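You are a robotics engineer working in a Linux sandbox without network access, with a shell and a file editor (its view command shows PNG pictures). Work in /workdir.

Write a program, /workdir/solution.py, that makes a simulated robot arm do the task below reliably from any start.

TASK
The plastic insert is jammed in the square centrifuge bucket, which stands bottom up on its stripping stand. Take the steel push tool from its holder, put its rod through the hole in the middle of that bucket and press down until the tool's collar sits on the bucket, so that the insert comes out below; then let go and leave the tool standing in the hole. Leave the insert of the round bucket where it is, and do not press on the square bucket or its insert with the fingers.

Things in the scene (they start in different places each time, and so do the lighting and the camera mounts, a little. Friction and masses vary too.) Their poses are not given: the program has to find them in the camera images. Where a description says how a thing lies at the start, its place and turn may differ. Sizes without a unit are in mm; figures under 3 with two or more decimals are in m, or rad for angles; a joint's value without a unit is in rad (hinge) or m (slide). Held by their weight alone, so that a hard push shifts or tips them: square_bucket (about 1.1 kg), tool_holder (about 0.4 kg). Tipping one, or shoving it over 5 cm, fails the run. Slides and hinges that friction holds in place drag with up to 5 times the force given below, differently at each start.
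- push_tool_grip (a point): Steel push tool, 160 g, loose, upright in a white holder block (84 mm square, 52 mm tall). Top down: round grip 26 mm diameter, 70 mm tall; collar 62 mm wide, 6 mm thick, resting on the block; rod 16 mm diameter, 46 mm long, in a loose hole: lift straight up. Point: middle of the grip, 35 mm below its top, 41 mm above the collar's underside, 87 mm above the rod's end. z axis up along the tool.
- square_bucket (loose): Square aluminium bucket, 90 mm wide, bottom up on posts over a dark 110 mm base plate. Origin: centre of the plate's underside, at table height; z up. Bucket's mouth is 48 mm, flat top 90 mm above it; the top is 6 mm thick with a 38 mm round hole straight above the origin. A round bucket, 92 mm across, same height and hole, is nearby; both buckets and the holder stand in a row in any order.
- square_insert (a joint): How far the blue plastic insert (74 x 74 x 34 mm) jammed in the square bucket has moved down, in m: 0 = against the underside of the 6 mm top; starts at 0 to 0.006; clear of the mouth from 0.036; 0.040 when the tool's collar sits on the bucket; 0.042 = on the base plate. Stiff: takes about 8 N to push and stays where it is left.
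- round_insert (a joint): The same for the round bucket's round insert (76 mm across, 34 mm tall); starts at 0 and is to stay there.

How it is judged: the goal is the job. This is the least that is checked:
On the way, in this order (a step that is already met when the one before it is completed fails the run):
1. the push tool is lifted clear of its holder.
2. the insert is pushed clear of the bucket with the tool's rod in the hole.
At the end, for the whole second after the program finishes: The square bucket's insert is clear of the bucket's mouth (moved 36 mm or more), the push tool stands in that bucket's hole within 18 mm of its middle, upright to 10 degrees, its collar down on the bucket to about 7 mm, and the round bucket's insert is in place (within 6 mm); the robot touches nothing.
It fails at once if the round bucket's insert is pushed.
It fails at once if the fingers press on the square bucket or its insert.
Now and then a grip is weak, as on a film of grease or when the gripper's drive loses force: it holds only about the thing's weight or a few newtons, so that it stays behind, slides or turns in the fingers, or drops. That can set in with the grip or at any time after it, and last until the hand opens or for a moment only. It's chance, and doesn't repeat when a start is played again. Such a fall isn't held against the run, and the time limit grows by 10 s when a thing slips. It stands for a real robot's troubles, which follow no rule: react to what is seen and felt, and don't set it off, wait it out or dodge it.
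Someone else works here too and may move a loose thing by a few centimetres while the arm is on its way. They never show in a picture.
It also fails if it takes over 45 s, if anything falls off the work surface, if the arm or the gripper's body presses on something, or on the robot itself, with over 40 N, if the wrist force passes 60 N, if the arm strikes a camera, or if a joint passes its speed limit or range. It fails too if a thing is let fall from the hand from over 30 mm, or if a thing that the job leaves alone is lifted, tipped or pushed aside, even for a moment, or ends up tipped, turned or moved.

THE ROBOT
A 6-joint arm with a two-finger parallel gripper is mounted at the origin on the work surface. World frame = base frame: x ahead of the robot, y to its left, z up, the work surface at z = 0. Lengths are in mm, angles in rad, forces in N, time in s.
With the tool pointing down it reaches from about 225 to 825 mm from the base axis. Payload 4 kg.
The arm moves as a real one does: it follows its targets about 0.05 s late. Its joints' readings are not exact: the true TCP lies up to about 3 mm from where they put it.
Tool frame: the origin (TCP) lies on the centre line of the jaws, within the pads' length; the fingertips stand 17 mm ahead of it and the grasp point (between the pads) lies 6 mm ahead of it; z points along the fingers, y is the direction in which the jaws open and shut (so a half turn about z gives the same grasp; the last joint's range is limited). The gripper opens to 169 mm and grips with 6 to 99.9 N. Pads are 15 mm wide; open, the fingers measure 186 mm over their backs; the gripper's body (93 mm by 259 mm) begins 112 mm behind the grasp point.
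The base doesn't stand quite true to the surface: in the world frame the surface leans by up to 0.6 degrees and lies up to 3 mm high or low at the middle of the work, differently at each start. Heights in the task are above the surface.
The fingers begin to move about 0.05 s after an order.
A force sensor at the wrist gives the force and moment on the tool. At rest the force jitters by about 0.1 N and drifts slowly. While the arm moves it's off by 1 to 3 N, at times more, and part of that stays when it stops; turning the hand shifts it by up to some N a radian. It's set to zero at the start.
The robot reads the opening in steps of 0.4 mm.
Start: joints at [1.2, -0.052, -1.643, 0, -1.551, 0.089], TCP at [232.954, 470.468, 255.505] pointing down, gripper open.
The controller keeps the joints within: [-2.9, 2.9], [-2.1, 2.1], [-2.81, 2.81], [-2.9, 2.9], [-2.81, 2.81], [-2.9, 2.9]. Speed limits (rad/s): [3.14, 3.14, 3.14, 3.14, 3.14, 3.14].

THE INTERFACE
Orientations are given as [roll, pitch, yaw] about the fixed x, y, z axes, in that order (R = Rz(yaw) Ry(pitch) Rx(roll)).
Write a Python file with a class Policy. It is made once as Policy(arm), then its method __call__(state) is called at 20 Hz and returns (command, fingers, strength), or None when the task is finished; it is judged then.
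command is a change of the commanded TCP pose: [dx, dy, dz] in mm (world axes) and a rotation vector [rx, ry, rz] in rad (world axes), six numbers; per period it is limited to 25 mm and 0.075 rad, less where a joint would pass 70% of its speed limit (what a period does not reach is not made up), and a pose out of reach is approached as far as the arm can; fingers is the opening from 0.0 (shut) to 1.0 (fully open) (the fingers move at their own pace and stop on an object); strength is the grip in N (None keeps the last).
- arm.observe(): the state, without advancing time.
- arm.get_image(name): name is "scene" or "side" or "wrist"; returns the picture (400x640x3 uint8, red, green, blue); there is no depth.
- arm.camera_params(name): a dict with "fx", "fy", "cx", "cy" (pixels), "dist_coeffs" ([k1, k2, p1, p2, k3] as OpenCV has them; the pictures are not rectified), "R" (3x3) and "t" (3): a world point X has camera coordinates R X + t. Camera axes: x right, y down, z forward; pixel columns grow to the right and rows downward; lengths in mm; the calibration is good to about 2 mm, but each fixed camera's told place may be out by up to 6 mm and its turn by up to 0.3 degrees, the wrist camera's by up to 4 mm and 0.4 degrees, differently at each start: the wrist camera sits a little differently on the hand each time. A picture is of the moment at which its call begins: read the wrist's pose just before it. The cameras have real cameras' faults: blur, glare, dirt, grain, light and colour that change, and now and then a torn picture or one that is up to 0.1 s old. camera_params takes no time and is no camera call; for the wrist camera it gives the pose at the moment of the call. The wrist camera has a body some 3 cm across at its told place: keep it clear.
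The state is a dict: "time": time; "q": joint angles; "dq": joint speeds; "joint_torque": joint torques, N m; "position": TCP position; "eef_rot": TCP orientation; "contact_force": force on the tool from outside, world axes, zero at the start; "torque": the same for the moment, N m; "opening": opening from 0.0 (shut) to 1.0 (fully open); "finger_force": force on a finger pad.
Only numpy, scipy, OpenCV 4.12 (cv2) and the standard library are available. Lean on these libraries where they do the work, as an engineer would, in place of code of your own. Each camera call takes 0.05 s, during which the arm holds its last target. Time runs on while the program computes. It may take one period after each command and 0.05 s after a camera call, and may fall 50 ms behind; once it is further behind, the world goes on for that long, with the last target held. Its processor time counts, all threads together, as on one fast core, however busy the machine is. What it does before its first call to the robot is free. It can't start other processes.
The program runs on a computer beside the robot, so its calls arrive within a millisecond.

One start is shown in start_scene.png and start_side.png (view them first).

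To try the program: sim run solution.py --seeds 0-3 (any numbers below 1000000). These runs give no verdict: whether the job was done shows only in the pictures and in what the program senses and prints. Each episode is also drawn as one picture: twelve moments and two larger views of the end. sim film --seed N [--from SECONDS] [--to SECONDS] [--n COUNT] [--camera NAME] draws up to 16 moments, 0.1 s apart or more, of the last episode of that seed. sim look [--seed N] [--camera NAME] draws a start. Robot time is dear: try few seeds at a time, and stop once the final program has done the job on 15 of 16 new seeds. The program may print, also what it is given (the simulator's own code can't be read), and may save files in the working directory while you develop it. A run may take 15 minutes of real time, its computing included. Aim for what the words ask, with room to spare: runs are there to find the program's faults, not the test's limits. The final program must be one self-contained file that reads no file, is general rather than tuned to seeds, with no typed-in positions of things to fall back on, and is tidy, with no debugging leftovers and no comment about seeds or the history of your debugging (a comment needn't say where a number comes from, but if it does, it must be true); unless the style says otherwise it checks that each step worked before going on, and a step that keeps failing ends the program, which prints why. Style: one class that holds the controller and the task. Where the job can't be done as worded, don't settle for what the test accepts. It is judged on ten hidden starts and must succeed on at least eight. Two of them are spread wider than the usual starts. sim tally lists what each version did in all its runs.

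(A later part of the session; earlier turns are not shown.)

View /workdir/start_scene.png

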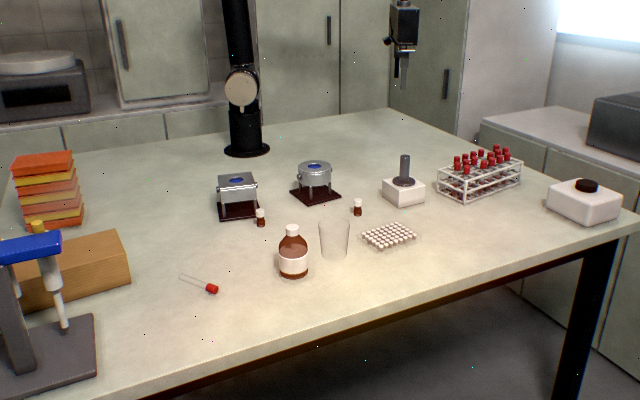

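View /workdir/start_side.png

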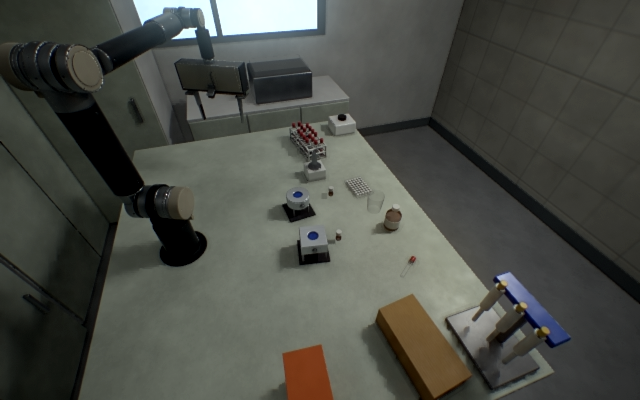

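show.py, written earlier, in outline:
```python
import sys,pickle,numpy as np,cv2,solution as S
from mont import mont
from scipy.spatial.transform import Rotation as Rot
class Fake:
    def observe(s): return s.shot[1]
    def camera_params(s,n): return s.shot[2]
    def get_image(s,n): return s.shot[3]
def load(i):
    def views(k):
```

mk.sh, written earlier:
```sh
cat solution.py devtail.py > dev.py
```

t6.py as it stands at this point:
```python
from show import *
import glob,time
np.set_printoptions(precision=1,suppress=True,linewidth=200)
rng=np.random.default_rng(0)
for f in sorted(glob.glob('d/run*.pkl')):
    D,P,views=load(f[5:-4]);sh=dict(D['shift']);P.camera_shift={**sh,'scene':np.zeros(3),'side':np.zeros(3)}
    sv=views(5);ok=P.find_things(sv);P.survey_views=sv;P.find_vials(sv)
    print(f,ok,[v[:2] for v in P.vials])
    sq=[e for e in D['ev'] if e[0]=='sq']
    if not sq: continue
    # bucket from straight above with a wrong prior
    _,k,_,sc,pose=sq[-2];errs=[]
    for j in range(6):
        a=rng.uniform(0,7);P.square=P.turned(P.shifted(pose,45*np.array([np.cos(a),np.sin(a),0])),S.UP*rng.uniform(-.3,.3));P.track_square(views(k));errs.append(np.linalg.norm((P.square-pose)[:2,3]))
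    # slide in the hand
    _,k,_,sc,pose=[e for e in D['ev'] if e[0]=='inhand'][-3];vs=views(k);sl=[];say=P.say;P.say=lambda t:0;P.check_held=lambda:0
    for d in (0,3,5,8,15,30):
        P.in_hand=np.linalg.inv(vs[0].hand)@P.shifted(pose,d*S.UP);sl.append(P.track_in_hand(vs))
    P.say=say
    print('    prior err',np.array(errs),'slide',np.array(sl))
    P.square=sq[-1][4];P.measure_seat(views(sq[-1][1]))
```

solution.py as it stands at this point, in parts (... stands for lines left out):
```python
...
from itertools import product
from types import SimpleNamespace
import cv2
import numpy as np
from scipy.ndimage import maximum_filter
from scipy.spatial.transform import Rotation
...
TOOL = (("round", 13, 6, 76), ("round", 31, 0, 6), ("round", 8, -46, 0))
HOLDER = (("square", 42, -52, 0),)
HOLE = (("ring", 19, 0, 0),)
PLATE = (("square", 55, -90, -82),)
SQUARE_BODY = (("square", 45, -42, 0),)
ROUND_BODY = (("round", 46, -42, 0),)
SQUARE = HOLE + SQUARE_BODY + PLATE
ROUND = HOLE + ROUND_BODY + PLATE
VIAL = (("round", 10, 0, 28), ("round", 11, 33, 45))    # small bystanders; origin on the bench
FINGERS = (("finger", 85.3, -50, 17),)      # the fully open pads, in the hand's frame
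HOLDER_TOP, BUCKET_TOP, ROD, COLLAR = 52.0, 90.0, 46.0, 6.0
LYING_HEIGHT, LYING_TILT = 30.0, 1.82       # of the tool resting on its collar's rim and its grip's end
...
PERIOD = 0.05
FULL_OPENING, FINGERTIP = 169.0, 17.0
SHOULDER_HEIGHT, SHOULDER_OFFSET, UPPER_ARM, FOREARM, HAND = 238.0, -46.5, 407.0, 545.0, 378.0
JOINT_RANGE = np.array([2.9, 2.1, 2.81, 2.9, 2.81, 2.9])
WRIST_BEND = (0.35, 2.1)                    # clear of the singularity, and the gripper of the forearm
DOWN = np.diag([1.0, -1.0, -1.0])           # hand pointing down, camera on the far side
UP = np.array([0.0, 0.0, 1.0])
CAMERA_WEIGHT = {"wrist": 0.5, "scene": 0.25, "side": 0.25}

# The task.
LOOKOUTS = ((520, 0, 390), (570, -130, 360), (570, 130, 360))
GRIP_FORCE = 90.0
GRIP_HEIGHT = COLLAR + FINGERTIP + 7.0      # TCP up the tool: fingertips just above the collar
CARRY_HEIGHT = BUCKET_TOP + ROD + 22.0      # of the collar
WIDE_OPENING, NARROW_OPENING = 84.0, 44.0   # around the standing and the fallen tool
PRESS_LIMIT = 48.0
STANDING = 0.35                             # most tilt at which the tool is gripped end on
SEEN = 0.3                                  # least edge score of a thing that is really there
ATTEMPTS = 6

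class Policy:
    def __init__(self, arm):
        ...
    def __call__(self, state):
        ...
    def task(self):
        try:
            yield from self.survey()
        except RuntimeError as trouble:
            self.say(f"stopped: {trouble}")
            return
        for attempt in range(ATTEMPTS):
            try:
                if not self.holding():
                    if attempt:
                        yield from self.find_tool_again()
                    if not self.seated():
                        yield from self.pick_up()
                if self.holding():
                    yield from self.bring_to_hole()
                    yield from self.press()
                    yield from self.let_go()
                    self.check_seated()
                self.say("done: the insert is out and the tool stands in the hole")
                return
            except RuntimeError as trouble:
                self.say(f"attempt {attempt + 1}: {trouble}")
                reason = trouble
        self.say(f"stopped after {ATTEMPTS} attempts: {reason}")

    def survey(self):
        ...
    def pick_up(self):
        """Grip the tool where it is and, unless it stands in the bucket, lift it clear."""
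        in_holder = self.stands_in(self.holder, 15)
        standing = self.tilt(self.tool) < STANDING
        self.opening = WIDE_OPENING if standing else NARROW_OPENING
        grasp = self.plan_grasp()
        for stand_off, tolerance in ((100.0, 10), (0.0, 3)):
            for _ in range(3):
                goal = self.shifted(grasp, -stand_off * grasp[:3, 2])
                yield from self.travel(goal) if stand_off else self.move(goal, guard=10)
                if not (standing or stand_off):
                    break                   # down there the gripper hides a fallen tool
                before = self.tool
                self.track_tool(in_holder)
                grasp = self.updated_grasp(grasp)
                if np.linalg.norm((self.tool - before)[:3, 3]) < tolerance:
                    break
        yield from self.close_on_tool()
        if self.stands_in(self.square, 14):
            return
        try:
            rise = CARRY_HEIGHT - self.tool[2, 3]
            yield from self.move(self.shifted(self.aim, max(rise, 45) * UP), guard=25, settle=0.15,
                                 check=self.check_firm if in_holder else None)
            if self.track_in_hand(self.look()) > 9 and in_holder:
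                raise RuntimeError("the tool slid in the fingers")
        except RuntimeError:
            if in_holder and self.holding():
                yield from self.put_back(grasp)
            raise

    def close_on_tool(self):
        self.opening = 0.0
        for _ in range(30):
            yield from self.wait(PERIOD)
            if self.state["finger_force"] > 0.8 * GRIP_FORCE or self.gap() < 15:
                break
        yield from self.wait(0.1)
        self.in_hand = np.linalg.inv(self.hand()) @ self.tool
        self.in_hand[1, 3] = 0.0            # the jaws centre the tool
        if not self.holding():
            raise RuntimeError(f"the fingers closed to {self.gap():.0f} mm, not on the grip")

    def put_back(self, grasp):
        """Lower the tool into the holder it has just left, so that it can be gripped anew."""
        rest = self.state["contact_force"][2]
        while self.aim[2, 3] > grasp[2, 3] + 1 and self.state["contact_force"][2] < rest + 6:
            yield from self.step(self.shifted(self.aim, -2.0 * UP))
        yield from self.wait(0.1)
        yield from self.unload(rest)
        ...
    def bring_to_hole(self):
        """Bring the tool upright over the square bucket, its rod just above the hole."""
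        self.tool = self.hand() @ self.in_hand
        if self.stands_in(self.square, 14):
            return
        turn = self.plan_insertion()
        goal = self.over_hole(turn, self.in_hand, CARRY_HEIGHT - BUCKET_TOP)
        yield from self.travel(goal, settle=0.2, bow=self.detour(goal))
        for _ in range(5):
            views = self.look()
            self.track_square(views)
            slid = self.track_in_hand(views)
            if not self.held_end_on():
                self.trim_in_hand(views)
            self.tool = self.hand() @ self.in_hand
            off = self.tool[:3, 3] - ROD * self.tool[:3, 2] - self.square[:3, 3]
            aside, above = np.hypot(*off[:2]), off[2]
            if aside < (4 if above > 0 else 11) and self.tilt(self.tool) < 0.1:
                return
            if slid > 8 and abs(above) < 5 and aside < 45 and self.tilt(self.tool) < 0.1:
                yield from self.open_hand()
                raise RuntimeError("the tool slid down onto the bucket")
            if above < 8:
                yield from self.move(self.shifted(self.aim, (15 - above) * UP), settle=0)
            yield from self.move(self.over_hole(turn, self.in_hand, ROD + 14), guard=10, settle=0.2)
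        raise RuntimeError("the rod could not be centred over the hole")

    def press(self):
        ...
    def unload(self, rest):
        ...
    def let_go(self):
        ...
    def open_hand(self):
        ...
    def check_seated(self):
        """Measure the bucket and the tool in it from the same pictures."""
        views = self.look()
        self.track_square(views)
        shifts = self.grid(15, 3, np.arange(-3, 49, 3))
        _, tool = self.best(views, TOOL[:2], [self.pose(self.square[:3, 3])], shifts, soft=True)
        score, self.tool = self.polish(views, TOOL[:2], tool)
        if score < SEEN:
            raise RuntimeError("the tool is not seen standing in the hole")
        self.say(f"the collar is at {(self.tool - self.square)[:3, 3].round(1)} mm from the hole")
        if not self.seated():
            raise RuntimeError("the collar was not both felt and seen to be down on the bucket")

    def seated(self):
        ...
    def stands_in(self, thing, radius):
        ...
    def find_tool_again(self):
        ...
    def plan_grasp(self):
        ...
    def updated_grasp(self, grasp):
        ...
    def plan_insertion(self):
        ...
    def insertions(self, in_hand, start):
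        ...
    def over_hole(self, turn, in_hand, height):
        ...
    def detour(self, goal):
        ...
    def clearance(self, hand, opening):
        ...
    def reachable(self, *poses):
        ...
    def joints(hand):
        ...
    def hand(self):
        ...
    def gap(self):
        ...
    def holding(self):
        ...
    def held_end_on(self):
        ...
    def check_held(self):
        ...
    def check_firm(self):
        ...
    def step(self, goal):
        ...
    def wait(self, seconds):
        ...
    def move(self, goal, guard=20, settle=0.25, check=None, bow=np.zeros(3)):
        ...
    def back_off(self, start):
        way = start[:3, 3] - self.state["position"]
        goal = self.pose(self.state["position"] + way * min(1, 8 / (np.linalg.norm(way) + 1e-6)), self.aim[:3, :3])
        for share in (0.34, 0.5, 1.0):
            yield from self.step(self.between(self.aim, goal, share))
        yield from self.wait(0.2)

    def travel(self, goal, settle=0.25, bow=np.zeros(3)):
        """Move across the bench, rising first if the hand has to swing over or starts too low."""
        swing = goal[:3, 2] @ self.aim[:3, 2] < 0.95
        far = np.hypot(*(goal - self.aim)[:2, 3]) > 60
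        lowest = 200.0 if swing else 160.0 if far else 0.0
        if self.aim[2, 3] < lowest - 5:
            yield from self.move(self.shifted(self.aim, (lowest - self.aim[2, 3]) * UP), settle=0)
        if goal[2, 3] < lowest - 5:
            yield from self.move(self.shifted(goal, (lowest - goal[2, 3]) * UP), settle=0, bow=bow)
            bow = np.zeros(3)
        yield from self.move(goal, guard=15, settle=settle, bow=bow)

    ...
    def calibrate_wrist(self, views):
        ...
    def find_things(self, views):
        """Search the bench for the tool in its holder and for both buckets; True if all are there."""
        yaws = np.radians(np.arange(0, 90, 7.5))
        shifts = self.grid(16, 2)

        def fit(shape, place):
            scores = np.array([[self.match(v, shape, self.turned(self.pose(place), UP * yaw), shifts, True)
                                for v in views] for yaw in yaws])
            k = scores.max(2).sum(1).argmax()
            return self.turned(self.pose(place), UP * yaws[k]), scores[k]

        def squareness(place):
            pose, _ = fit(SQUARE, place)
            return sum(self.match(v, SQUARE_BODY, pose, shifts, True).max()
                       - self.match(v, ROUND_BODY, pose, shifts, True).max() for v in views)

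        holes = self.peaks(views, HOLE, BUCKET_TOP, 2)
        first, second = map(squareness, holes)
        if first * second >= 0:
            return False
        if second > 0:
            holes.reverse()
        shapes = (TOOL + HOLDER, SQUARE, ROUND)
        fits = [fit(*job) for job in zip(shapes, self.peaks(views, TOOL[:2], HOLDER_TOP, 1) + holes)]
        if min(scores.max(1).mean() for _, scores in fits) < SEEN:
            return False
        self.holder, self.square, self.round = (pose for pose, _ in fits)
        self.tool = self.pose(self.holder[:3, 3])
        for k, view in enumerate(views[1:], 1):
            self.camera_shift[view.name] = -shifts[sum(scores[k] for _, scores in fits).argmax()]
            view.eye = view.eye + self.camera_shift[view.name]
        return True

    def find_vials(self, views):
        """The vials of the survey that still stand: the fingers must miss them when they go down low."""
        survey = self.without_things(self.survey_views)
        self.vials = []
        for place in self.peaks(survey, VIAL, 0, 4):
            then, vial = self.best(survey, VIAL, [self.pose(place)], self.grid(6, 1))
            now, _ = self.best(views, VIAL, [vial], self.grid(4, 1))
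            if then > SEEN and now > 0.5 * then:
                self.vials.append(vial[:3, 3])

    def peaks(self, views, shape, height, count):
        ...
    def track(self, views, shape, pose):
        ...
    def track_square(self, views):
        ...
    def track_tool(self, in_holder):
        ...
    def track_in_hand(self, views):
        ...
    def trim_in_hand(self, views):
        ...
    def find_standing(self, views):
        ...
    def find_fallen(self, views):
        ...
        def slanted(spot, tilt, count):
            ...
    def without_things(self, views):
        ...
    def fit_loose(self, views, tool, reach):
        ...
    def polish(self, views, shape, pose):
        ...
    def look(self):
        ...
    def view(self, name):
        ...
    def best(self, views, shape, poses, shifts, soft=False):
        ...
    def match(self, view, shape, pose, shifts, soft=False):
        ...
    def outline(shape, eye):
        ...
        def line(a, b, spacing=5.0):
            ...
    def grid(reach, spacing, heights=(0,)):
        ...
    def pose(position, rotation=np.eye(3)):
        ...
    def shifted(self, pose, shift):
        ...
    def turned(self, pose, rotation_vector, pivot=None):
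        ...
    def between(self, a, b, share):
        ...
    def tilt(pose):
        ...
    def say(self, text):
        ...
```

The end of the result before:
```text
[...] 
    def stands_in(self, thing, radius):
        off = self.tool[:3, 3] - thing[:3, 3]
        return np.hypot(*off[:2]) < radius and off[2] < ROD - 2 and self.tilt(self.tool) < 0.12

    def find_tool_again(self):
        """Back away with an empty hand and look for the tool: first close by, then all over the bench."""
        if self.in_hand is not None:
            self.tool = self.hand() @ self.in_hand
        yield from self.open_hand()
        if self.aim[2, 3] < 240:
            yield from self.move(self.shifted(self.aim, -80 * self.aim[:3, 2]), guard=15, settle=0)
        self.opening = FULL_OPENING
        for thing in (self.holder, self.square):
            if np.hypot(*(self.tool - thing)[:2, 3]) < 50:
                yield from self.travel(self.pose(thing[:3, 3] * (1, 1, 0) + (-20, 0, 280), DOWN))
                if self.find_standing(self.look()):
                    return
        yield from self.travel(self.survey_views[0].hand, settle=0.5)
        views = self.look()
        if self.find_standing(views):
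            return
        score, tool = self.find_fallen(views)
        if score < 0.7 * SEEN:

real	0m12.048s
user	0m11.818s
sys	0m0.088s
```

```bash
cd /workdir; python3 - <<'E'
import pickle,glob,numpy as np
for f in glob.glob('d/run*.pkl'):
    L=pickle.load(open(f,'rb'))['log']
    F=np.array([s['contact_force'] for s in L if s['finger_force']>50 and s['position'][2]>180 and abs(abs(s['eef_rot'][0])-3.14)+abs(s['eef_rot'][1])<.05])
    if len(F): print(round(np.linalg.norm(F-F[5],axis=1).max(),1),end=' ')
s=open('solution.py').read()
def rep(a,b):
    global s
    assert s.count(a)==1,(s.count(a),a)
    s=s.replace(a,b)
rep('ROD + 22.0 ','ROD + 34.0 ')
rep('''                if not self.holding():
                    if attempt:
                        yield from self.find_tool_again()
                    if not self.seated():
                        yield from self.pick_up()
                if self.holding():
                    yield from self.bring_to_hole()
                    yield from self.press()
                    yield from self.let_go()
                    self.check_seated()
''','''                if self.holding():
                    self.track_in_hand(self.look())
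                elif attempt:
                    yield from self.find_tool_again()
                if self.holding() or not self.seated():
                    if not self.holding():
                        yield from self.pick_up()
                    yield from self.bring_to_hole()
                    yield from self.press()
                    yield from self.let_go()
                    self.check_seated()
''')
rep('''        turn = self.plan_insertion()
        goal = self.over_hole(turn, self.in_hand, CARRY_HEIGHT - BUCKET_TOP)
        yield from self.travel(goal, settle=0.2, bow=self.detour(goal))
''','''        if self.tool[2, 3] < CARRY_HEIGHT - 10:
            yield from self.move(self.shifted(self.aim, (CARRY_HEIGHT - self.tool[2, 3]) * UP), settle=0)
        turn = self.plan_insertion()
        goal = self.over_hole(turn, self.in_hand, CARRY_HEIGHT - BUCKET_TOP)
        yield from self.travel(goal, guard=7 if self.held_end_on() else 15, settle=0.2, bow=self.detour(goal))
''')
rep('''            aside, above = np.hypot(*off[:2]), off[2]
            if aside < (4 if above > 0 else 11) and self.tilt(self.tool) < 0.1:
                return
            if slid > 8 and abs(above) < 5 and aside < 45 and self.tilt(self.tool) < 0.1:
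''','''            aside, above, upright = np.hypot(*off[:2]), off[2], self.tilt(self.tool) < 0.1
            if upright and above < 24 and aside < (4 if above > 0 else 11):
                return
            if upright and slid > 8 and abs(above) < 5 and aside < 45:
''')
rep('def travel(self, goal, settle=0.25,','def travel(self, goal, guard=15, settle=0.25,')
rep('yield from self.move(goal, guard=15, settle=settle, bow=bow)','yield from self.move(goal, guard, settle, bow=bow)')
rep('''        in_holder = self.stands_in(self.holder, 15)''','''        in_holder = self.stands_in(self.holder, 15)
        self.felt_seat = False''')
open('solution.py','w').write(s)
E
sh mk.sh; sim run dev.py --seeds 100-107 | grep -v -e '^ *printed' -e 'inhand 0.[3-9]' -e drawn -e ' sq 0.[6-9]' -e 'holder 0.[5-9]' -e 'upright 0.[5-9]'| cut -c1-230
```

```text
6.2 4.2 4.6 3.5 6.6 3.3 9.8 5.6 3.1 3.7 3.0 12.2 seed 100: ran (16.01 s, 0.56 s of it while the program computed)
  peaks (forces smoothed over 0.04 s; joint_speed as a share of its limit): {'wrist_N': 23.52, 'joint_speed': 0.32}
       shifts {'wrist': array([ 1.5, -0.5,  2. ]), 'scene': array([-2., -2., -0.]), 'side': array([ 8., 10., -0.])} [array([ 600., -288.]), array([516., -16.]), array([532., 236.])]
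      6.1 s     holder 0.49 [ 597.5 -288.    52. ] ax [0. 0. 1.]
      6.7 s     holder 0.49 [ 598. -288.   51.] ax [0. 0. 1.]
     12.8 s  pressed to 24 N, insert drag 8 N, -0.8 mm from the expected seat
     14.5 s  the collar is at [-2.5  0.5 -6. ] mm from the hole
     14.5 s  done: the insert is out and the tool stands in the hole
    id 21220
seed 101: ran (14.77 s, 0.37 s of it while the program computed)
  peaks (forces smoothed over 0.04 s; joint_speed as a share of its limit): {'wrist_N': 23.31, 'joint_speed': 0.32}
       shifts {'wrist': array([ 0.5, -1.5,  3. ]), 'scene': array([-10.,   8.,  -0.]), 'side': array([ 2., 14., -0.])} [array([572., 224.]), array([636., -36.]), array([ 556., -224.])]
     11.5 s  pressed to 25 N, insert drag 10 N, -3.5 mm from the expected seat
     13.3 s  the collar is at [-3.  0. -4.] mm from the hole
     13.3 s  done: the insert is out and the tool stands in the hole
    id 35195
seed 102: ran (20.82 s, 0.72 s of it while the program computed)
  peaks (forces smoothed over 0.04 s; joint_speed as a share of its limit): {'wrist_N': 23.74, 'joint_speed': 0.36}; upsets: ['square_bucket was moved 26 mm at 13.3 s']
       shifts {'wrist': array([-3., -1., -2.]), 'scene': array([ 2.,  4., -0.]), 'side': array([ 6., 14., -0.])} [array([384., 184.]), array([ 500., -316.]), array([ 532., -100.])]
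      6.9 s  attempt 1: the grip went weak
      8.4 s     sq 0.46 [ 498.  -316.5   89. ] ax [0. 0. 1.]
     17.5 s  pressed to 25 N, insert drag 8 N, -0.9 mm from the expected seat
     19.3 s  the collar is at [-2.  -0.5 -2. ] mm from the hole
     19.3 s  done: the insert is out and the tool stands in the hole
    id 13057
seed 103: ran (20.56 s, 0.66 s of it while the program computed)
  peaks (forces smoothed over 0.04 s; joint_speed as a share of its limit): {'wrist_N': 27.7, 'joint_speed': 0.32}; upsets: ['square_bucket was moved 18 mm at 13.1 s']
       shifts {'wrist': array([ 0.5, -2.5,  2. ]), 'scene': array([-16.,  12.,  -0.]), 'side': array([ 2., -8., -0.])} [array([ 512., -340.]), array([500.,  80.]), array([452., 292.])]
      6.9 s  attempt 1: the grip went weak
      8.4 s     sq 0.46 [500.5  74.   92. ] ax [0. 0. 1.]
     17.3 s  pressed to 29 N, insert drag 12 N, -1.9 mm from the expected seat
     19.1 s  the collar is at [ -5.   -0.5 -10. ] mm from the hole
     19.1 s  done: the insert is out and the tool stands in the hole
    id 21850
seed 104: ran (15.12 s, 0.47 s of it while the program computed)
  peaks (forces smoothed over 0.04 s; joint_speed as a share of its limit): {'wrist_N': 27.56, 'joint_speed': 0.38}
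       shifts {'wrist': array([ 0.5, -0. ,  3. ]), 'scene': array([-12.,   2.,  -0.]), 'side': array([ 4., -4., -0.])} [array([ 528., -124.]), array([468., 284.]), array([444.,  64.])]
     11.9 s  pressed to 29 N, insert drag 11 N, -0.9 mm from the expected seat
     13.7 s  the collar is at [ 0. -1.  0.] mm from the hole
     13.7 s  done: the insert is out and the tool stands in the hole
    id 97109
seed 105: ran (14.82 s, 0.57 s of it while the program computed)
  peaks (forces smoothed over 0.04 s; joint_speed as a share of its limit): {'wrist_N': 25.64, 'joint_speed': 0.32}; upsets: ['square_bucket was moved 29 mm at 7.6 s']
       shifts {'wrist': array([-2. , -4.5,  2. ]), 'scene': array([16.,  2., -0.]), 'side': array([-4., 10., -0.])} [array([576.,  24.]), array([ 560., -312.]), array([580., 196.])]
     11.6 s  pressed to 27 N, insert drag 11 N, -0.8 mm from the expected seat
     13.4 s  the collar is at [1.  1.5 1. ] mm from the hole
     13.4 s  done: the insert is out and the tool stands in the hole
    id 24822
seed 106: ran (14.77 s, 0.57 s of it while the program computed)
  peaks (forces smoothed over 0.04 s; joint_speed as a share of its limit): {'wrist_N': 26.51, 'joint_speed': 0.32}
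       shifts {'wrist': array([-1.5, -1. ,  3. ]), 'scene': array([ 6.,  4., -0.]), 'side': array([ 2., 12., -0.])} [array([ 676., -152.]), array([552.,  40.]), array([628., 268.])]
     11.5 s  pressed to 27 N, insert drag 11 N, -0.9 mm from the expected seat
     13.3 s  the collar is at [0.5 0.  0. ] mm from the hole
     13.3 s  done: the insert is out and the tool stands in the hole
    id 2654
seed 107: ran (14.96 s, 0.61 s of it while the program computed)
  peaks (forces smoothed over 0.04 s; joint_speed as a share of its limit): {'wrist_N': 25.86, 'joint_speed': 0.32}
       shifts {'wrist': array([-1.5, -2. , -0. ]), 'scene': array([-14.,  12.,  -0.]), 'side': array([ 4.,  6., -0.])} [array([664., 216.]), array([440.,  12.]), array([ 480., -260.])]
     11.8 s  pressed to 28 N, insert drag 11 N, -1.9 mm from the expected seat
     13.5 s  the collar is at [ 0.  -0.5 -4. ] mm from the hole
     13.5 s  done: the insert is out and the tool stands in the hole
    id 10854
8 run
```

```bash
cd /workdir; python3 - <<'E'
from show import *
o=[]
for i in (21850,21220,35195):
    D,P,views=load(i);e=D['ev'][-1];vs=views(e[1]);P.square=D['ev'][-2][4];P.track_square(vs)
    o+=pic(P,vs,[(S.TOOL[:2],e[4]),(S.SQUARE,P.square)])
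mont(o,'m.png',3)
E
```

View /workdir/m.png

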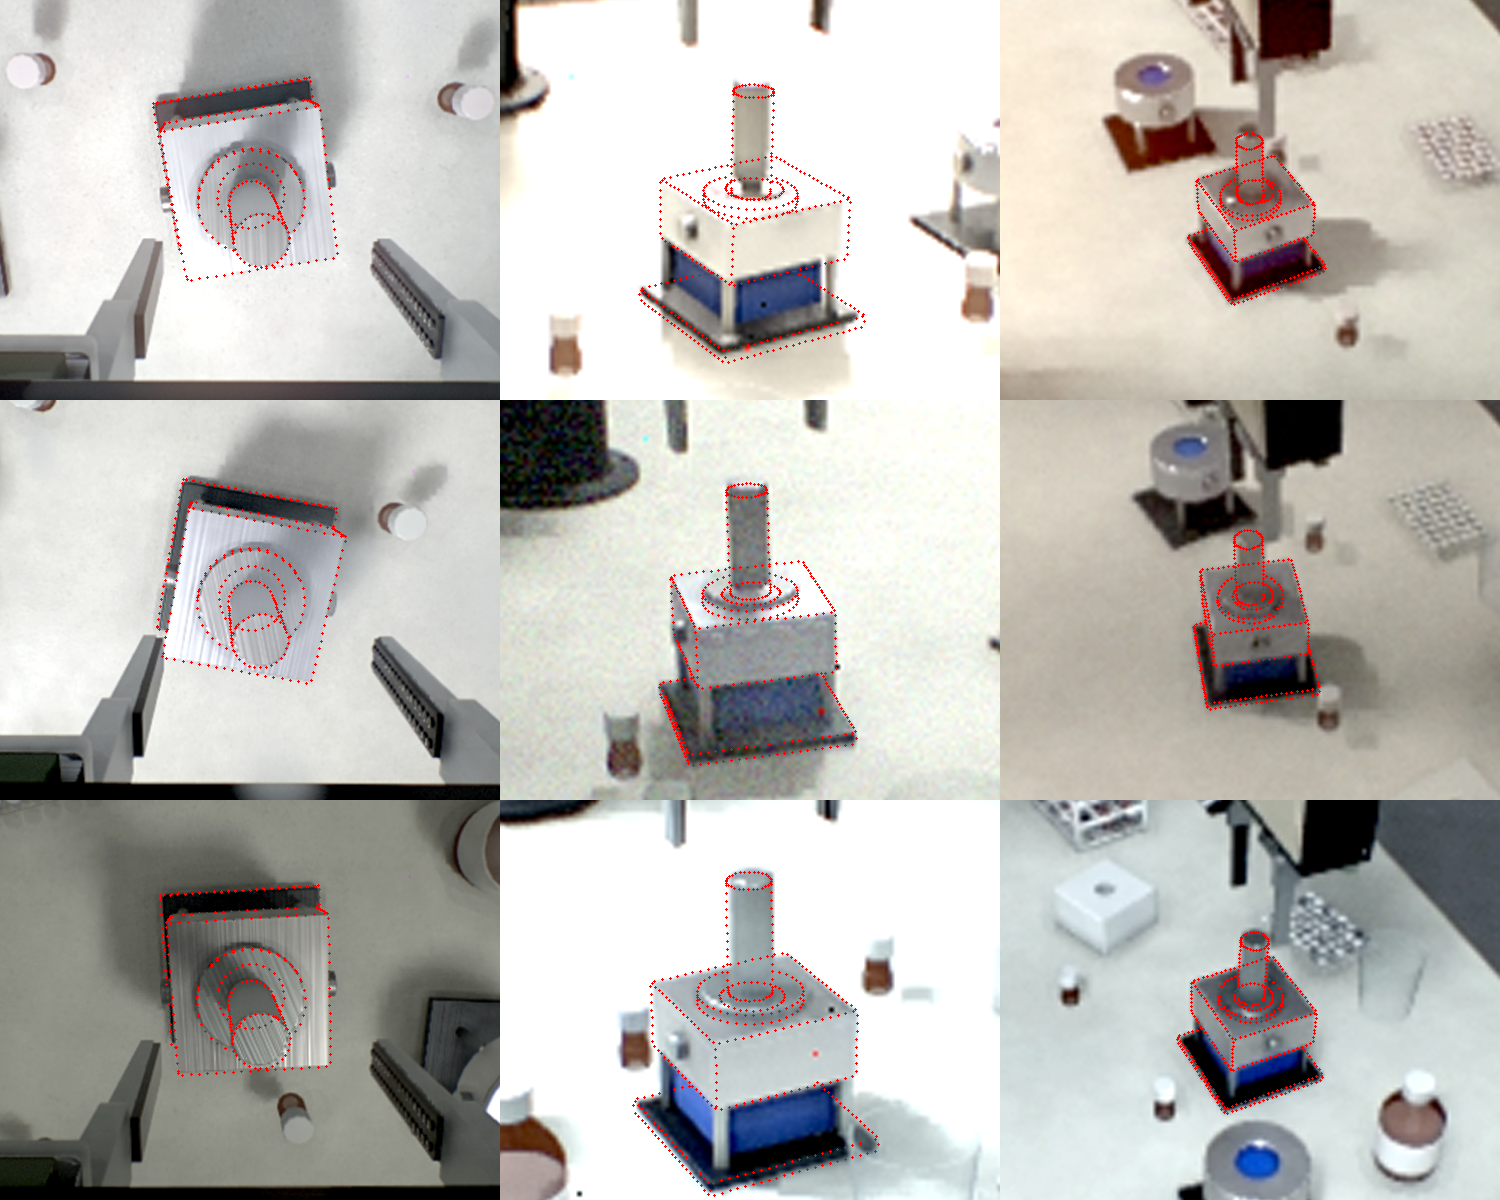

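```bash
cd /workdir; python3 - <<'E'
s=open('solution.py').read()
def rep(a,b):
    global s
    assert s.count(a)==1,(s.count(a),a)
    s=s.replace(a,b)
i=s.index('        yaws = np.radians(np.arange(0, 90, 7.5))');j=s.index('    def find_vials')
s=s[:i]+'''        wrist, shifts = views[0], self.grid(22, 2)

        def scores(shape, pose):
            return np.array([self.match(view, shape, pose, shifts, True) for view in views])

        def fit(shape, place):
            poses = [self.turned(self.pose(place), UP * yaw) for yaw in np.radians(np.arange(0, 90, 7.5))]
            pose = max(poses, key=lambda pose: scores(shape, pose).max(1).sum())
            close = self.match(wrist, shape, pose, shifts, True)
            return self.shifted(pose, shifts[close.argmax()]) if close.max() > SEEN else pose

        def squareness(pose):
            return scores(SQUARE_BODY, pose).max(1).sum() - scores(ROUND_BODY, pose).max(1).sum()

        one, other = (fit(SQUARE, place) for place in self.peaks(views, HOLE, BUCKET_TOP, 2))
        if squareness(one) < squareness(other):
            one, other = other, one
        holder = fit(TOOL + HOLDER, self.peaks(views, TOOL[:2], HOLDER_TOP, 1)[0])
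        square, round_ = one, fit(ROUND, other[:3, 3])
        fits = np.array([scores(TOOL + HOLDER, holder), scores(SQUARE, square), scores(ROUND, round_)])
        if fits.max(2).mean(1).min() < SEEN or not squareness(square) > 0 > squareness(round_):
            return False
        self.holder, self.square, self.round = holder, square, round_
        self.tool = self.pose(holder[:3, 3])
        for view, agreement in zip(views[1:], fits.sum(0)[1:]):
            self.camera_shift[view.name] = -shifts[agreement.argmax()]
            view.eye = view.eye + self.camera_shift[view.name]
        return True

'''+s[j:]
rep('''        self.say(f"the collar is at {(self.tool - self.square)[:3, 3].round(1)} mm from the hole")
''','''        self.say(f"the tool stands {np.hypot(*(self.tool - self.square)[:2, 3]):.1f} mm from the hole's middle")
''')
open('solution.py','w').write(s)
E
cat > t9.py <<'E'
from show import *
import glob,time
np.set_printoptions(precision=1,suppress=True,linewidth=200)
for f in sorted(glob.glob('d/run*.pkl')):
    D,P,views=load(f[5:-4]);sh=dict(D['shift']);P.camera_shift={**sh,'scene':np.zeros(3),'side':np.zeros(3)}
    sv=views(5);t=time.process_time();ok=P.find_things(sv);t=time.process_time()-t
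    h=[e for e in D['ev'] if e[0]=='holder'][0][4];q=[e for e in D['ev'] if e[0]=='sq'][0][4]
    sq=lambda p:sum(P.match(v,S.SQUARE_BODY,p,P.grid(8,2),True).max()-P.match(v,S.ROUND_BODY,p,P.grid(8,2),True).max() for v in sv)
    print(f,ok,round(t,2),(P.holder-h)[:2,3],(P.square-q)[:2,3],P.camera_shift['scene'],P.camera_shift['side'],'%.2f %.2f'%(sq(P.square),sq(P.round)))
E
OMP_NUM_THREADS=1 python3 t9.py; sed -n 1,46p solution.py; sed -n 295,660p solution.py; awk 'length>120' solution.py; wc -l solution.py
```

```text
d/run10854.pkl True 0.75 [-4.  0.] [ 1.5 -0.5] [-14.  10.  -0.] [ 6.  6. -0.] 0.79 -1.03
d/run13057.pkl True 0.57 [-0.5 -4. ] [0.  2.5] [ 2.  4. -0.] [ 6. 16. -0.] 0.67 -1.34
d/run14502.pkl True 0.71 [-2.5 -1. ] [ 3. -3.] [-16.   8.  -0.] [-0. 10. -0.] 0.59 -0.84
d/run21078.pkl True 0.57 [-3. -1.] [-2.  3.] [ 6. -0. -0.] [ 2.  2. -0.] 0.86 -1.19
d/run21220.pkl True 0.57 [-0.5  1.5] [0. 0.] [-4. -0. -0.] [ 6. 10. -0.] 0.57 -1.01
d/run21850.pkl True 0.58 [1.5 3. ] [-0.5  6. ] [-16.  14.  -0.] [ 2. -8. -0.] 0.48 -1.10
d/run2326.pkl True 0.56 [-2.  -1.5] [ 15. -17.] [-14.  10.  -0.] [-0. 10. -0.] 0.79 -1.30
d/run24822.pkl True 0.57 [0.5 0.5] [-17.5 -19. ] [18. -0. -0.] [ 2. 10. -0.] 0.72 -0.95
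d/run2654.pkl True 0.56 [-0.5  3. ] [0.5 0. ] [ 6.  2. -0.] [ 2. 10. -0.] 0.88 -1.17
d/run32456.pkl True 0.63 [ 2.5 -1. ] [ 0.  -4.5] [-8. 10. -0.] [-0. -2. -0.] 0.34 -0.86
d/run32460.pkl True 0.83 [2. 0.] [-17.5   7. ] [ 2. -0. -0.] [-6. -2. -0.] 0.64 -1.08
d/run35195.pkl True 0.68 [-3.5 -1.5] [-0.5  0.5] [-8.  6. -0.] [ 2. 12. -0.] 0.68 -1.02
d/run37814.pkl True 0.56 [ 0.5 -1. ] [ 0.5 -1.5] [ 4. -0. -0.] [ 8. -0. -0.] 0.83 -1.35
d/run3834.pkl True 0.57 [1.5 0.5] [-1.  -0.5] [-4.  8. -0.] [-0.  2. -0.] 0.49 -0.86
d/run7445.pkl True 0.57 [-2.5  3. ] [-0.5  0.5] [10. -0. -0.] [ 4. 10. -0.] 0.51 -1.02
d/run84457.pkl True 0.73 [3.  0.5] [ 1.  -3.5] [-22.   8.  -0.] [ 2. 10. -0.] 0.74 -0.94
d/run8502.pkl True 0.59 [-1.  1.] [0.  1.5] [-2. -2. -0.] [-0. -2. -0.] 0.57 -1.32
d/run89075.pkl True 0.59 [-2.  1.] [-1.5  0.5] [10. -2. -0.] [ 2.  6. -0.] 0.66 -0.78
d/run95354.pkl True 0.6 [2.5 1.5] [-0.5 -1. ] [ 4.  6. -0.] [-6. -8. -0.] 0.64 -1.07
d/run97109.pkl True 0.58 [2. 0.] [-1.  -1.5] [-14.   2.  -0.] [ 2. -4. -0.] 0.68 -1.02
"""Push the jammed insert out of the square centrifuge bucket with the push tool.

Things are found by matching the edges of their known shapes in all three cameras.
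The task is a generator that yields one command per control period. A step that
goes wrong raises RuntimeError; the task then carries on from what it sees and feels.
Poses are 4x4 matrices; lengths are in mm, angles in rad, forces in N.
"""
from itertools import product
from types import SimpleNamespace

import cv2
import numpy as np
from scipy.ndimage import maximum_filter
from scipy.spatial.transform import Rotation

cv2.setNumThreads(1)

# Shapes are stacks of (section, half width, bottom, top) on their own z axis.
# The tool's and the holder's origin is under the collar, a bucket's is the top of its hole.
TOOL = (("round", 13, 6, 76), ("round", 31, 0, 6), ("round", 8, -46, 0))
HOLDER = (("square", 42, -52, 0),)
HOLE = (("ring", 19, 0, 0),)
PLATE = (("square", 55, -90, -82),)
SQUARE_BODY = (("square", 45, -42, 0),)
ROUND_BODY = (("round", 46, -42, 0),)
SQUARE = HOLE + SQUARE_BODY + PLATE
ROUND = HOLE + ROUND_BODY + PLATE
VIAL = (("round", 10, 0, 28), ("round", 11, 33, 45))    # small bystanders; origin on the bench
FINGERS = (("finger", 85.3, -50, 17),)      # the fully open pads, in the hand's frame
HOLDER_TOP, BUCKET_TOP, ROD, COLLAR = 52.0, 90.0, 46.0, 6.0
LYING_HEIGHT, LYING_TILT = 30.0, 1.82       # of the tool resting on its collar's rim and its grip's end

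# The robot. The link lengths are fitted to its joint and TCP readings.
PERIOD = 0.05
FULL_OPENING, FINGERTIP = 169.0, 17.0
SHOULDER_HEIGHT, SHOULDER_OFFSET, UPPER_ARM, FOREARM, HAND = 238.0, -46.5, 407.0, 545.0, 378.0
JOINT_RANGE = np.array([2.9, 2.1, 2.81, 2.9, 2.81, 2.9])
WRIST_BEND = (0.35, 2.1)                    # clear of the singularity, and the gripper of the forearm
DOWN = np.diag([1.0, -1.0, -1.0])           # hand pointing down, camera on the far side
UP = np.array([0.0, 0.0, 1.0])
CAMERA_WEIGHT = {"wrist": 0.5, "scene": 0.25, "side": 0.25}

# The task.
LOOKOUTS = ((520, 0, 390), (570, -130, 360), (570, 130, 360))
GRIP_FORCE = 90.0
GRIP_HEIGHT = COLLAR + FINGERTIP + 7.0      # TCP up the tool: fingertips just above the collar
            raise RuntimeError("the tool was not found")
        self.say(f"the tool lies at {tool[:3, 3].round()}, tilted {np.degrees(self.tilt(tool)):.0f} degrees")
        self.tool = tool
        self.find_vials(views)

    # ---------------------------------------------------------------- planning

    def plan_grasp(self):
        """The hand's pose on the grip: end on if the tool stands, else as nearly so as there is room."""
        axis = self.tool[:3, 2]
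        if self.tilt(self.tool) < STANDING:
            turn = Rotation.align_vectors(axis, UP)[0].as_matrix()
            return self.pose(self.tool[:3, 3] + GRIP_HEIGHT * axis, turn @ DOWN)
        heading = np.arctan2(axis[1], axis[0])
        options = []
        for lean, flip, along in product(np.radians([45, 35, 25, 15]), (0, np.pi), (36, 48, 58, 66)):
            lean = min(lean, self.tilt(self.tool))
            turn = Rotation.from_euler("ZYZ", [heading, lean, flip]).as_matrix() @ DOWN
            grasp = self.pose(self.tool[:3, 3] + along * axis - 5 * turn[:, 2], turn)
            room = self.clearance(grasp, NARROW_OPENING)
            if room > -1:
                options.append((min(room, 5) + 6 * lean - 0.1 * flip - 0.05 * abs(along - 48), grasp))
        for _, grasp in sorted(options, key=lambda option: -option[0]):
            lifted = self.shifted(grasp, (CARRY_HEIGHT - LYING_HEIGHT) * UP)
            if (self.reachable(self.aim, self.shifted(grasp, -100 * grasp[:3, 2]), grasp, lifted)
                    and self.insertions(np.linalg.inv(grasp) @ self.tool, lifted)):
                return grasp
        raise RuntimeError("there is no room for the hand where the tool fell")

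    def updated_grasp(self, grasp):
        """Carry a planned grasp over to the tool's latest pose."""
        axis = self.tool[:3, 2]
        if self.tilt(self.tool) < STANDING:
            return self.plan_grasp()
        across = grasp[:3, 1] - (grasp[:3, 1] @ axis) * axis
        turn = Rotation.align_vectors(across, grasp[:3, 1])[0].as_matrix() @ grasp[:3, :3]
        along = np.clip((grasp[:3, 3] + 5 * grasp[:3, 2] - self.tool[:3, 3]) @ axis, 36, 66)
        return self.pose(self.tool[:3, 3] + along * axis - 5 * turn[:, 2], turn)

    def plan_insertion(self):
        """The hand's orientation for pressing with the tool as it is held now."""
        if self.held_end_on():
            return DOWN
        options = self.insertions(self.in_hand, self.aim)
        if not options:
            raise RuntimeError("the tool cannot be turned upright over the hole")
        return max(options, key=lambda option: option[0])[1]

    def insertions(self, in_hand, start):
        """Rated orientations that stand a tool held at a slant over the hole, with room to press."""
        options = []
        for yaw in np.radians(np.arange(-180, 180, 15)):
            turn = Rotation.from_euler("z", yaw).as_matrix() @ DOWN
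            low = self.over_hole(turn, in_hand, 0)
            high = self.over_hole(turn, in_hand, CARRY_HEIGHT - BUCKET_TOP)
            outward = low[0, 2] / np.hypot(*low[:2, 2])      # the bench is free on the robot's side
            if outward > 0.4 and self.clearance(low, 26) > 5 and self.reachable(start, high, low):
                swing = Rotation.from_matrix(high[:3, :3] @ start[:3, :3].T).magnitude()
                options.append((5 * min(outward, 0.75) - swing, turn))
        return options

    def over_hole(self, turn, in_hand, height):
        """The hand's pose nearest to `turn` that holds the tool upright, its collar `height` over the hole."""
        rotation = Rotation.align_vectors(UP, turn @ in_hand[:3, 2])[0].as_matrix() @ turn
        return self.pose(self.square[:3, 3] + height * UP - rotation @ in_hand[:3, 3], rotation)

    def detour(self, goal):
        """How far to bow the way to `goal` so that the tool is not carried over the round bucket."""
        way, to_round = (goal - self.aim)[:2, 3], (self.round - self.aim)[:2, 3]
        share = way @ to_round / (way @ way + 1)
        if not 0.2 < share < 0.8:
            return np.zeros(3)
        normal = np.array([way[1], -way[0], 0]) / np.linalg.norm(way) * np.sign(way[1])
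        beyond = normal[:2] @ to_round      # positive if the bucket is on the side away from the robot
        return normal * min(beyond - 100, 0) if beyond > -60 else normal * max(beyond + 100, 0)

    def clearance(self, hand, opening):
        """Least distance from the fingers, the gripper's body and the camera to the bench and the things."""
        fingers = [(x, side * (opening / 2 + share * (9 + 0.12 * (FINGERTIP - z))), z) for x, side, share, z
                   in product((-8, 0, 8), (-1, 1), (0, 1), np.linspace(-105, FINGERTIP, 16))]
        body = product(np.linspace(-47, 47, 5), np.linspace(-130, 130, 14), np.linspace(-230, -106, 7))
        camera = product((65, 100), (-36, -6), (-225, -190))
        points = np.array([*fingers, *body, *camera]) @ hand[:3, :3].T + hand[:3, 3]
        room = points[:, 2].min() + 2
        for thing, half in ((self.holder, 42), (self.square, 50), (self.round, 50)):
            local = (points - thing[:3, 3]) @ thing[:3, :3]
            room = min(room, np.maximum(np.abs(local[:, :2]).max(1) - half, local[:, 2]).min())
        for vial in self.vials:
            room = min(room, np.maximum(np.hypot(*(points - vial)[:, :2].T) - 13, points[:, 2] - 47).min())
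        return room

    def reachable(self, *poses):
        """Whether straight moves through the poses keep the joints and the wrist's bend in range."""
        last = np.zeros(6)
        for a, b in zip(poses, poses[1:]):
            for share in np.linspace(0, 1, 12):
                q = self.joints(self.between(a, b, share))
                if q is None:
                    return False
                last = last + (q - last + np.pi) % (2 * np.pi) - np.pi
                if np.any(np.abs(last) > JOINT_RANGE - 0.1) or not WRIST_BEND[0] < -last[4] < WRIST_BEND[1]:
                    return False
        return True

    @staticmethod
    def joints(hand):
        """Inverse kinematics with the elbow up and the wrist bent as at the start."""
        x, y, z = hand[:3, 3] - HAND * hand[:3, 2] - SHOULDER_HEIGHT * UP
        if np.hypot(x, y) < 150:
            return None
        out = np.sqrt(x * x + y * y - SHOULDER_OFFSET ** 2)
        cosine = (out * out + z * z - UPPER_ARM ** 2 - FOREARM ** 2) / (2 * UPPER_ARM * FOREARM)
        if abs(cosine) > 0.97:
            return None
        base, elbow = np.arctan2(y, x) - np.arctan2(SHOULDER_OFFSET, out), np.arccos(cosine)
        shoulder = np.arctan2(out, z) - np.arctan2(FOREARM * np.sin(elbow), UPPER_ARM + FOREARM * cosine)
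        forearm = Rotation.from_euler("ZY", [base, shoulder + elbow]).as_matrix()
        roll, bend, spin = Rotation.from_matrix(forearm.T @ hand[:3, :3]).as_euler("ZYZ")
        return np.array([base, shoulder, -elbow, roll, -bend, spin - np.pi])

    # ---------------------------------------------------------------- motion

    def hand(self):
        state = self.arm.observe()
        return self.pose(state["position"], Rotation.from_euler("xyz", state["eef_rot"]).as_matrix())

    def gap(self):
        return self.state["opening"] * FULL_OPENING

    def holding(self):
        return self.in_hand is not None and 20 < self.gap() < 30

    def held_end_on(self):
        return -self.in_hand[2, 2] > np.cos(STANDING)

    def check_held(self):
        if self.in_hand is not None and not self.holding():
            raise RuntimeError("the tool slipped out of the fingers")

    def check_firm(self):
        if self.state["finger_force"] < 0.3 * GRIP_FORCE:
            raise RuntimeError("the grip went weak")

    def step(self, goal):
        turn = Rotation.from_matrix(goal[:3, :3] @ self.aim[:3, :3].T).as_rotvec()
        command = np.r_[goal[:3, 3] - self.aim[:3, 3], turn]
        self.aim = goal
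        yield command

    def wait(self, seconds):
        for _ in range(round(seconds / PERIOD)):
            yield np.zeros(6)

    def move(self, goal, guard=20, settle=0.25, check=None, bow=np.zeros(3)):
        """Move smoothly to `goal`; stop if the force changes by `guard` or the tool is lost."""
        start, rest = self.aim, np.array(self.state["contact_force"])
        distance = np.hypot(np.linalg.norm(goal[:3, 3] - start[:3, 3]), 1.5 * np.linalg.norm(bow))
        angle = Rotation.from_matrix(goal[:3, :3] @ start[:3, :3].T).magnitude()
        seconds = max(0.2, distance / 315, np.sqrt(distance / 270), angle / 0.9, np.sqrt(angle))
        count = int(np.ceil(seconds / PERIOD))
        for u in np.arange(1, count + 1) / count:
            share = u * u * (3 - 2 * u)
            yield from self.step(self.shifted(self.between(start, goal, share), 4 * share * (1 - share) * bow))
            self.check_held()
            if check:
                check()
            push = self.state["contact_force"] - rest
            if np.linalg.norm(push) > guard and np.linalg.norm(self.state["contact_force"]) > guard:
                yield from self.back_off(start)
                raise RuntimeError(f"the hand met something ({np.linalg.norm(push):.0f} N)")
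        yield from self.wait(settle)
        if settle >= 0.2 and np.linalg.norm(self.hand()[:3, 3] - goal[:3, 3]) > 5:
            yield from self.wait(0.2)       # the controller cut some steps short: make them up
            self.aim = self.hand()
            for share in np.linspace(0.1, 1, 10):
                yield from self.step(self.between(self.aim, goal, share))
            yield from self.wait(settle)

    def back_off(self, start):
        way = start[:3, 3] - self.state["position"]
        goal = self.pose(self.state["position"] + way * min(1, 8 / (np.linalg.norm(way) + 1e-6)), self.aim[:3, :3])
        for share in (0.34, 0.5, 1.0):
            yield from self.step(self.between(self.aim, goal, share))
        yield from self.wait(0.2)

    def travel(self, goal, guard=15, settle=0.25, bow=np.zeros(3)):
        """Move across the bench, rising first if the hand has to swing over or starts too low."""
        swing = goal[:3, 2] @ self.aim[:3, 2] < 0.95
        far = np.hypot(*(goal - self.aim)[:2, 3]) > 60
        lowest = 200.0 if swing else 160.0 if far else 0.0
        if self.aim[2, 3] < lowest - 5:
            yield from self.move(self.shifted(self.aim, (lowest - self.aim[2, 3]) * UP), settle=0)
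        if goal[2, 3] < lowest - 5:
            yield from self.move(self.shifted(goal, (lowest - goal[2, 3]) * UP), settle=0, bow=bow)
            bow = np.zeros(3)
        yield from self.move(goal, guard, settle, bow=bow)

    # ---------------------------------------------------------------- finding things

    def calibrate_wrist(self, views):
        """Correct the wrist camera's told place by where the open fingers appear."""
        shifts = self.grid(6, 0.5, np.arange(-4, 4.1, 1))
        scores = np.mean([self.match(v, FINGERS, v.hand, shifts @ v.hand[:3, :3].T) for v in views], axis=0)
        if scores.max() > SEEN:
            self.camera_shift["wrist"] = -shifts[scores.argmax()]

    def find_things(self, views):
        """Search the bench for the tool in its holder and for both buckets; True if all are there."""
        wrist, shifts = views[0], self.grid(22, 2)

        def scores(shape, pose):
            return np.array([self.match(view, shape, pose, shifts, True) for view in views])

        def fit(shape, place):
            poses = [self.turned(self.pose(place), UP * yaw) for yaw in np.radians(np.arange(0, 90, 7.5))]
            pose = max(poses, key=lambda pose: scores(shape, pose).max(1).sum())
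            close = self.match(wrist, shape, pose, shifts, True)
            return self.shifted(pose, shifts[close.argmax()]) if close.max() > SEEN else pose

        def squareness(pose):
            return scores(SQUARE_BODY, pose).max(1).sum() - scores(ROUND_BODY, pose).max(1).sum()

        one, other = (fit(SQUARE, place) for place in self.peaks(views, HOLE, BUCKET_TOP, 2))
        if squareness(one) < squareness(other):
            one, other = other, one
        holder = fit(TOOL + HOLDER, self.peaks(views, TOOL[:2], HOLDER_TOP, 1)[0])
        square, round_ = one, fit(ROUND, other[:3, 3])
        fits = np.array([scores(TOOL + HOLDER, holder), scores(SQUARE, square), scores(ROUND, round_)])
        if fits.max(2).mean(1).min() < SEEN or not squareness(square) > 0 > squareness(round_):
            return False
        self.holder, self.square, self.round = holder, square, round_
        self.tool = self.pose(holder[:3, 3])
        for view, agreement in zip(views[1:], fits.sum(0)[1:]):
            self.camera_shift[view.name] = -shifts[agreement.argmax()]
            view.eye = view.eye + self.camera_shift[view.name]
        return True

    def find_vials(self, views):
        """The vials of the survey that still stand: the fingers must miss them when they go down low."""
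        survey = self.without_things(self.survey_views)
        self.vials = []
        for place in self.peaks(survey, VIAL, 0, 4):
            then, vial = self.best(survey, VIAL, [self.pose(place)], self.grid(6, 1))
            now, _ = self.best(views, VIAL, [vial], self.grid(4, 1))
            if then > SEEN and now > 0.5 * then:
                self.vials.append(vial[:3, 3])

    def peaks(self, views, shape, height, count):
        """The places on the bench where a shape that is alike from all sides fits best."""
        xs, ys, tile = np.arange(300, 801, 100), np.arange(-400, 401, 100), self.grid(48, 4)
        total = 0
        for view in views:
            scores = np.block([[self.match(view, shape, self.pose((x, y, height)), tile, True).reshape(25, 25)
                                for y in ys] for x in xs])
            if view.name != "wrist":
                scores = maximum_filter(scores, 7)      # slack for the fixed cameras' told places
            total = total + CAMERA_WEIGHT[view.name] * scores
        cells = np.argwhere(total == maximum_filter(total, 35))
        cells = cells[np.argsort(-total[tuple(cells.T)])]
        places = []
        for i, j in cells:
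            place = np.array([xs[0] - 48 + 4 * i, ys[0] - 48 + 4 * j, height])
            if all(np.linalg.norm(place - other) > 70 for other in places):
                places.append(place)
        return places[:count]

    def track(self, views, shape, pose):
        """Find an upright thing again that may have been moved by some centimetres."""
        _, pose = self.best(views, shape, [pose], self.grid(60, 3), soft=True)
        turns = [self.turned(pose, UP * yaw) for yaw in np.radians(np.arange(-20, 21, 5))]
        _, pose = self.best(views, shape, turns, self.grid(3, 1.5), soft=True)
        return self.polish(views, shape, pose)

    def track_square(self, views):
        """Update the square bucket's pose, and make the fixed cameras' views agree with it exactly."""
        _, pose = self.track(views, SQUARE, self.square)
        shifts, seen = self.grid(7, 1), False
        for view in views:
            scores = self.match(view, SQUARE, pose, shifts)
            if scores.max() > 1.4 * SEEN:
                seen = True
                if view.name != "wrist":
                    view.eye = view.eye - shifts[scores.argmax()]
        if not seen:
            raise RuntimeError("the square bucket is not seen")
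        self.square = pose

    def track_tool(self, in_holder):
        views = self.look()
        if in_holder:
            score, holder = self.track(views, TOOL + HOLDER, self.holder)
            _, tool = self.best(views, TOOL[:2], [self.pose(holder[:3, 3])], self.grid(3, 0.5))
        else:
            score, tool = self.fit_loose(views, self.tool, 30)
        if score < 0.7 * SEEN:
            raise RuntimeError("the tool is not seen where it was")
        self.tool = tool
        if in_holder:
            self.holder = holder

    def track_in_hand(self, views):
        """Update the tool's pose in the fingers; returns how far the rod's end has moved there."""
        self.check_held()
        hand = views[0].hand
        expected = hand @ self.in_hand
        stay, _ = self.best(views, TOOL, [expected], self.grid(2, 2, (-2, 0, 2)), soft=True)
        shifts = np.array([a * hand[:3, 0] + b * hand[:3, 2]
                           for a, b in product(np.arange(-10, 11, 2), np.arange(-10, 61, 2))])
        angles = np.radians(np.arange(-40, 41, 5) if stay < 0.35 else [0])
        pivot = hand[:3, 3]
        poses = [self.turned(expected, angle * hand[:3, 1], pivot) for angle in angles]
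        score, tool = self.best(views, TOOL, poses, shifts, soft=True)
        if score < stay + 0.08:
            return 0.0
        self.in_hand = np.linalg.inv(hand) @ tool
        moved = np.linalg.norm((tool - expected) @ (0, 0, -ROD, 1))
        self.say(f"the rod's end is {moved:.0f} mm from where it was in the hand")
        return moved

    def trim_in_hand(self, views):
        """A slanted hand hides the hole from its camera: place the rod by the fixed cameras instead."""
        hand, shifts = views[0].hand, self.grid(8, 1, np.arange(-8, 9, 2))
        tool = hand @ self.in_hand
        scores = sum(self.match(view, TOOL, tool, shifts) for view in views[1:]) - 0.002 * (shifts ** 2).sum(1)
        if scores.max() > 2 * SEEN:
            self.in_hand = np.linalg.inv(hand) @ self.shifted(tool, shifts[scores.argmax()])

    def find_standing(self, views):
        """Look for the tool upright in or on the holder or a bucket; True if it is there."""
        self.track_square(views)
        bare, shifts = self.without_things(views), self.grid(48, 3, np.arange(0, 49, 6))
        _, tool = max((self.best(bare, TOOL[:2], [self.pose(thing[:3, 3])], shifts, soft=True)
                       for thing in (self.holder, self.square, self.round)), key=lambda fit: fit[0])
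        score, tool = self.polish(bare, TOOL[:2], tool)
        if score < 1.1 * SEEN:
            return False
        self.tool = tool
        return True

    def find_fallen(self, views):
        """Fit the tool, lying or leaning, where the pictures have changed most since the survey."""
        views = self.without_things(views)
        places = self.grid(560, 8) + (560, 0, LYING_HEIGHT)
        change = 0
        for view, before in zip(views, self.survey_views):
            new = (view.sharp * before.soft).sum(2) < 0.25 * np.linalg.norm(view.sharp, axis=2)
            view.sharp, view.soft = view.sharp * new[..., None], view.soft * new[..., None]
            strong = (np.linalg.norm(view.sharp, axis=2) > 0.7).astype(np.float32)
            density = cv2.GaussianBlur(strong, (0, 0), 18 if view.name == "wrist" else 8)
            u, v, depth = ((places - view.eye) @ view.projection.T).T.astype(np.float32)
            change = change + np.sqrt(cv2.remap(density, u / depth, v / depth, cv2.INTER_LINEAR))
        change = change.reshape(141, 141)
        cells = np.flatnonzero(change == maximum_filter(change, 15))
        spots = places[cells[np.argsort(-change.ravel()[cells])[:4]]]

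        def slanted(spot, tilt, count):
            return [self.pose(spot, Rotation.from_euler("ZY", [2 * np.pi * k / count, tilt]).as_matrix())
                    for k in range(count)]

        searches = [(slanted(spot, LYING_TILT, 24) + [self.pose((*spot[:2], ROD))], self.grid(72, 4))
                    for spot in spots]
        searches += [(slanted(spot, tilt, 16), self.grid(60, 6, np.arange(0, 105, 8)))
                     for spot in spots[:2] for tilt in (1.8, 1.4, 1.05, 0.7, 0.35, 2.2)]
        fits = []
        for poses, shifts in searches:
            fits.append(self.fit_loose(views, self.best(views, TOOL, poses, shifts, soft=True)[1], 8))
816 solution.py
```

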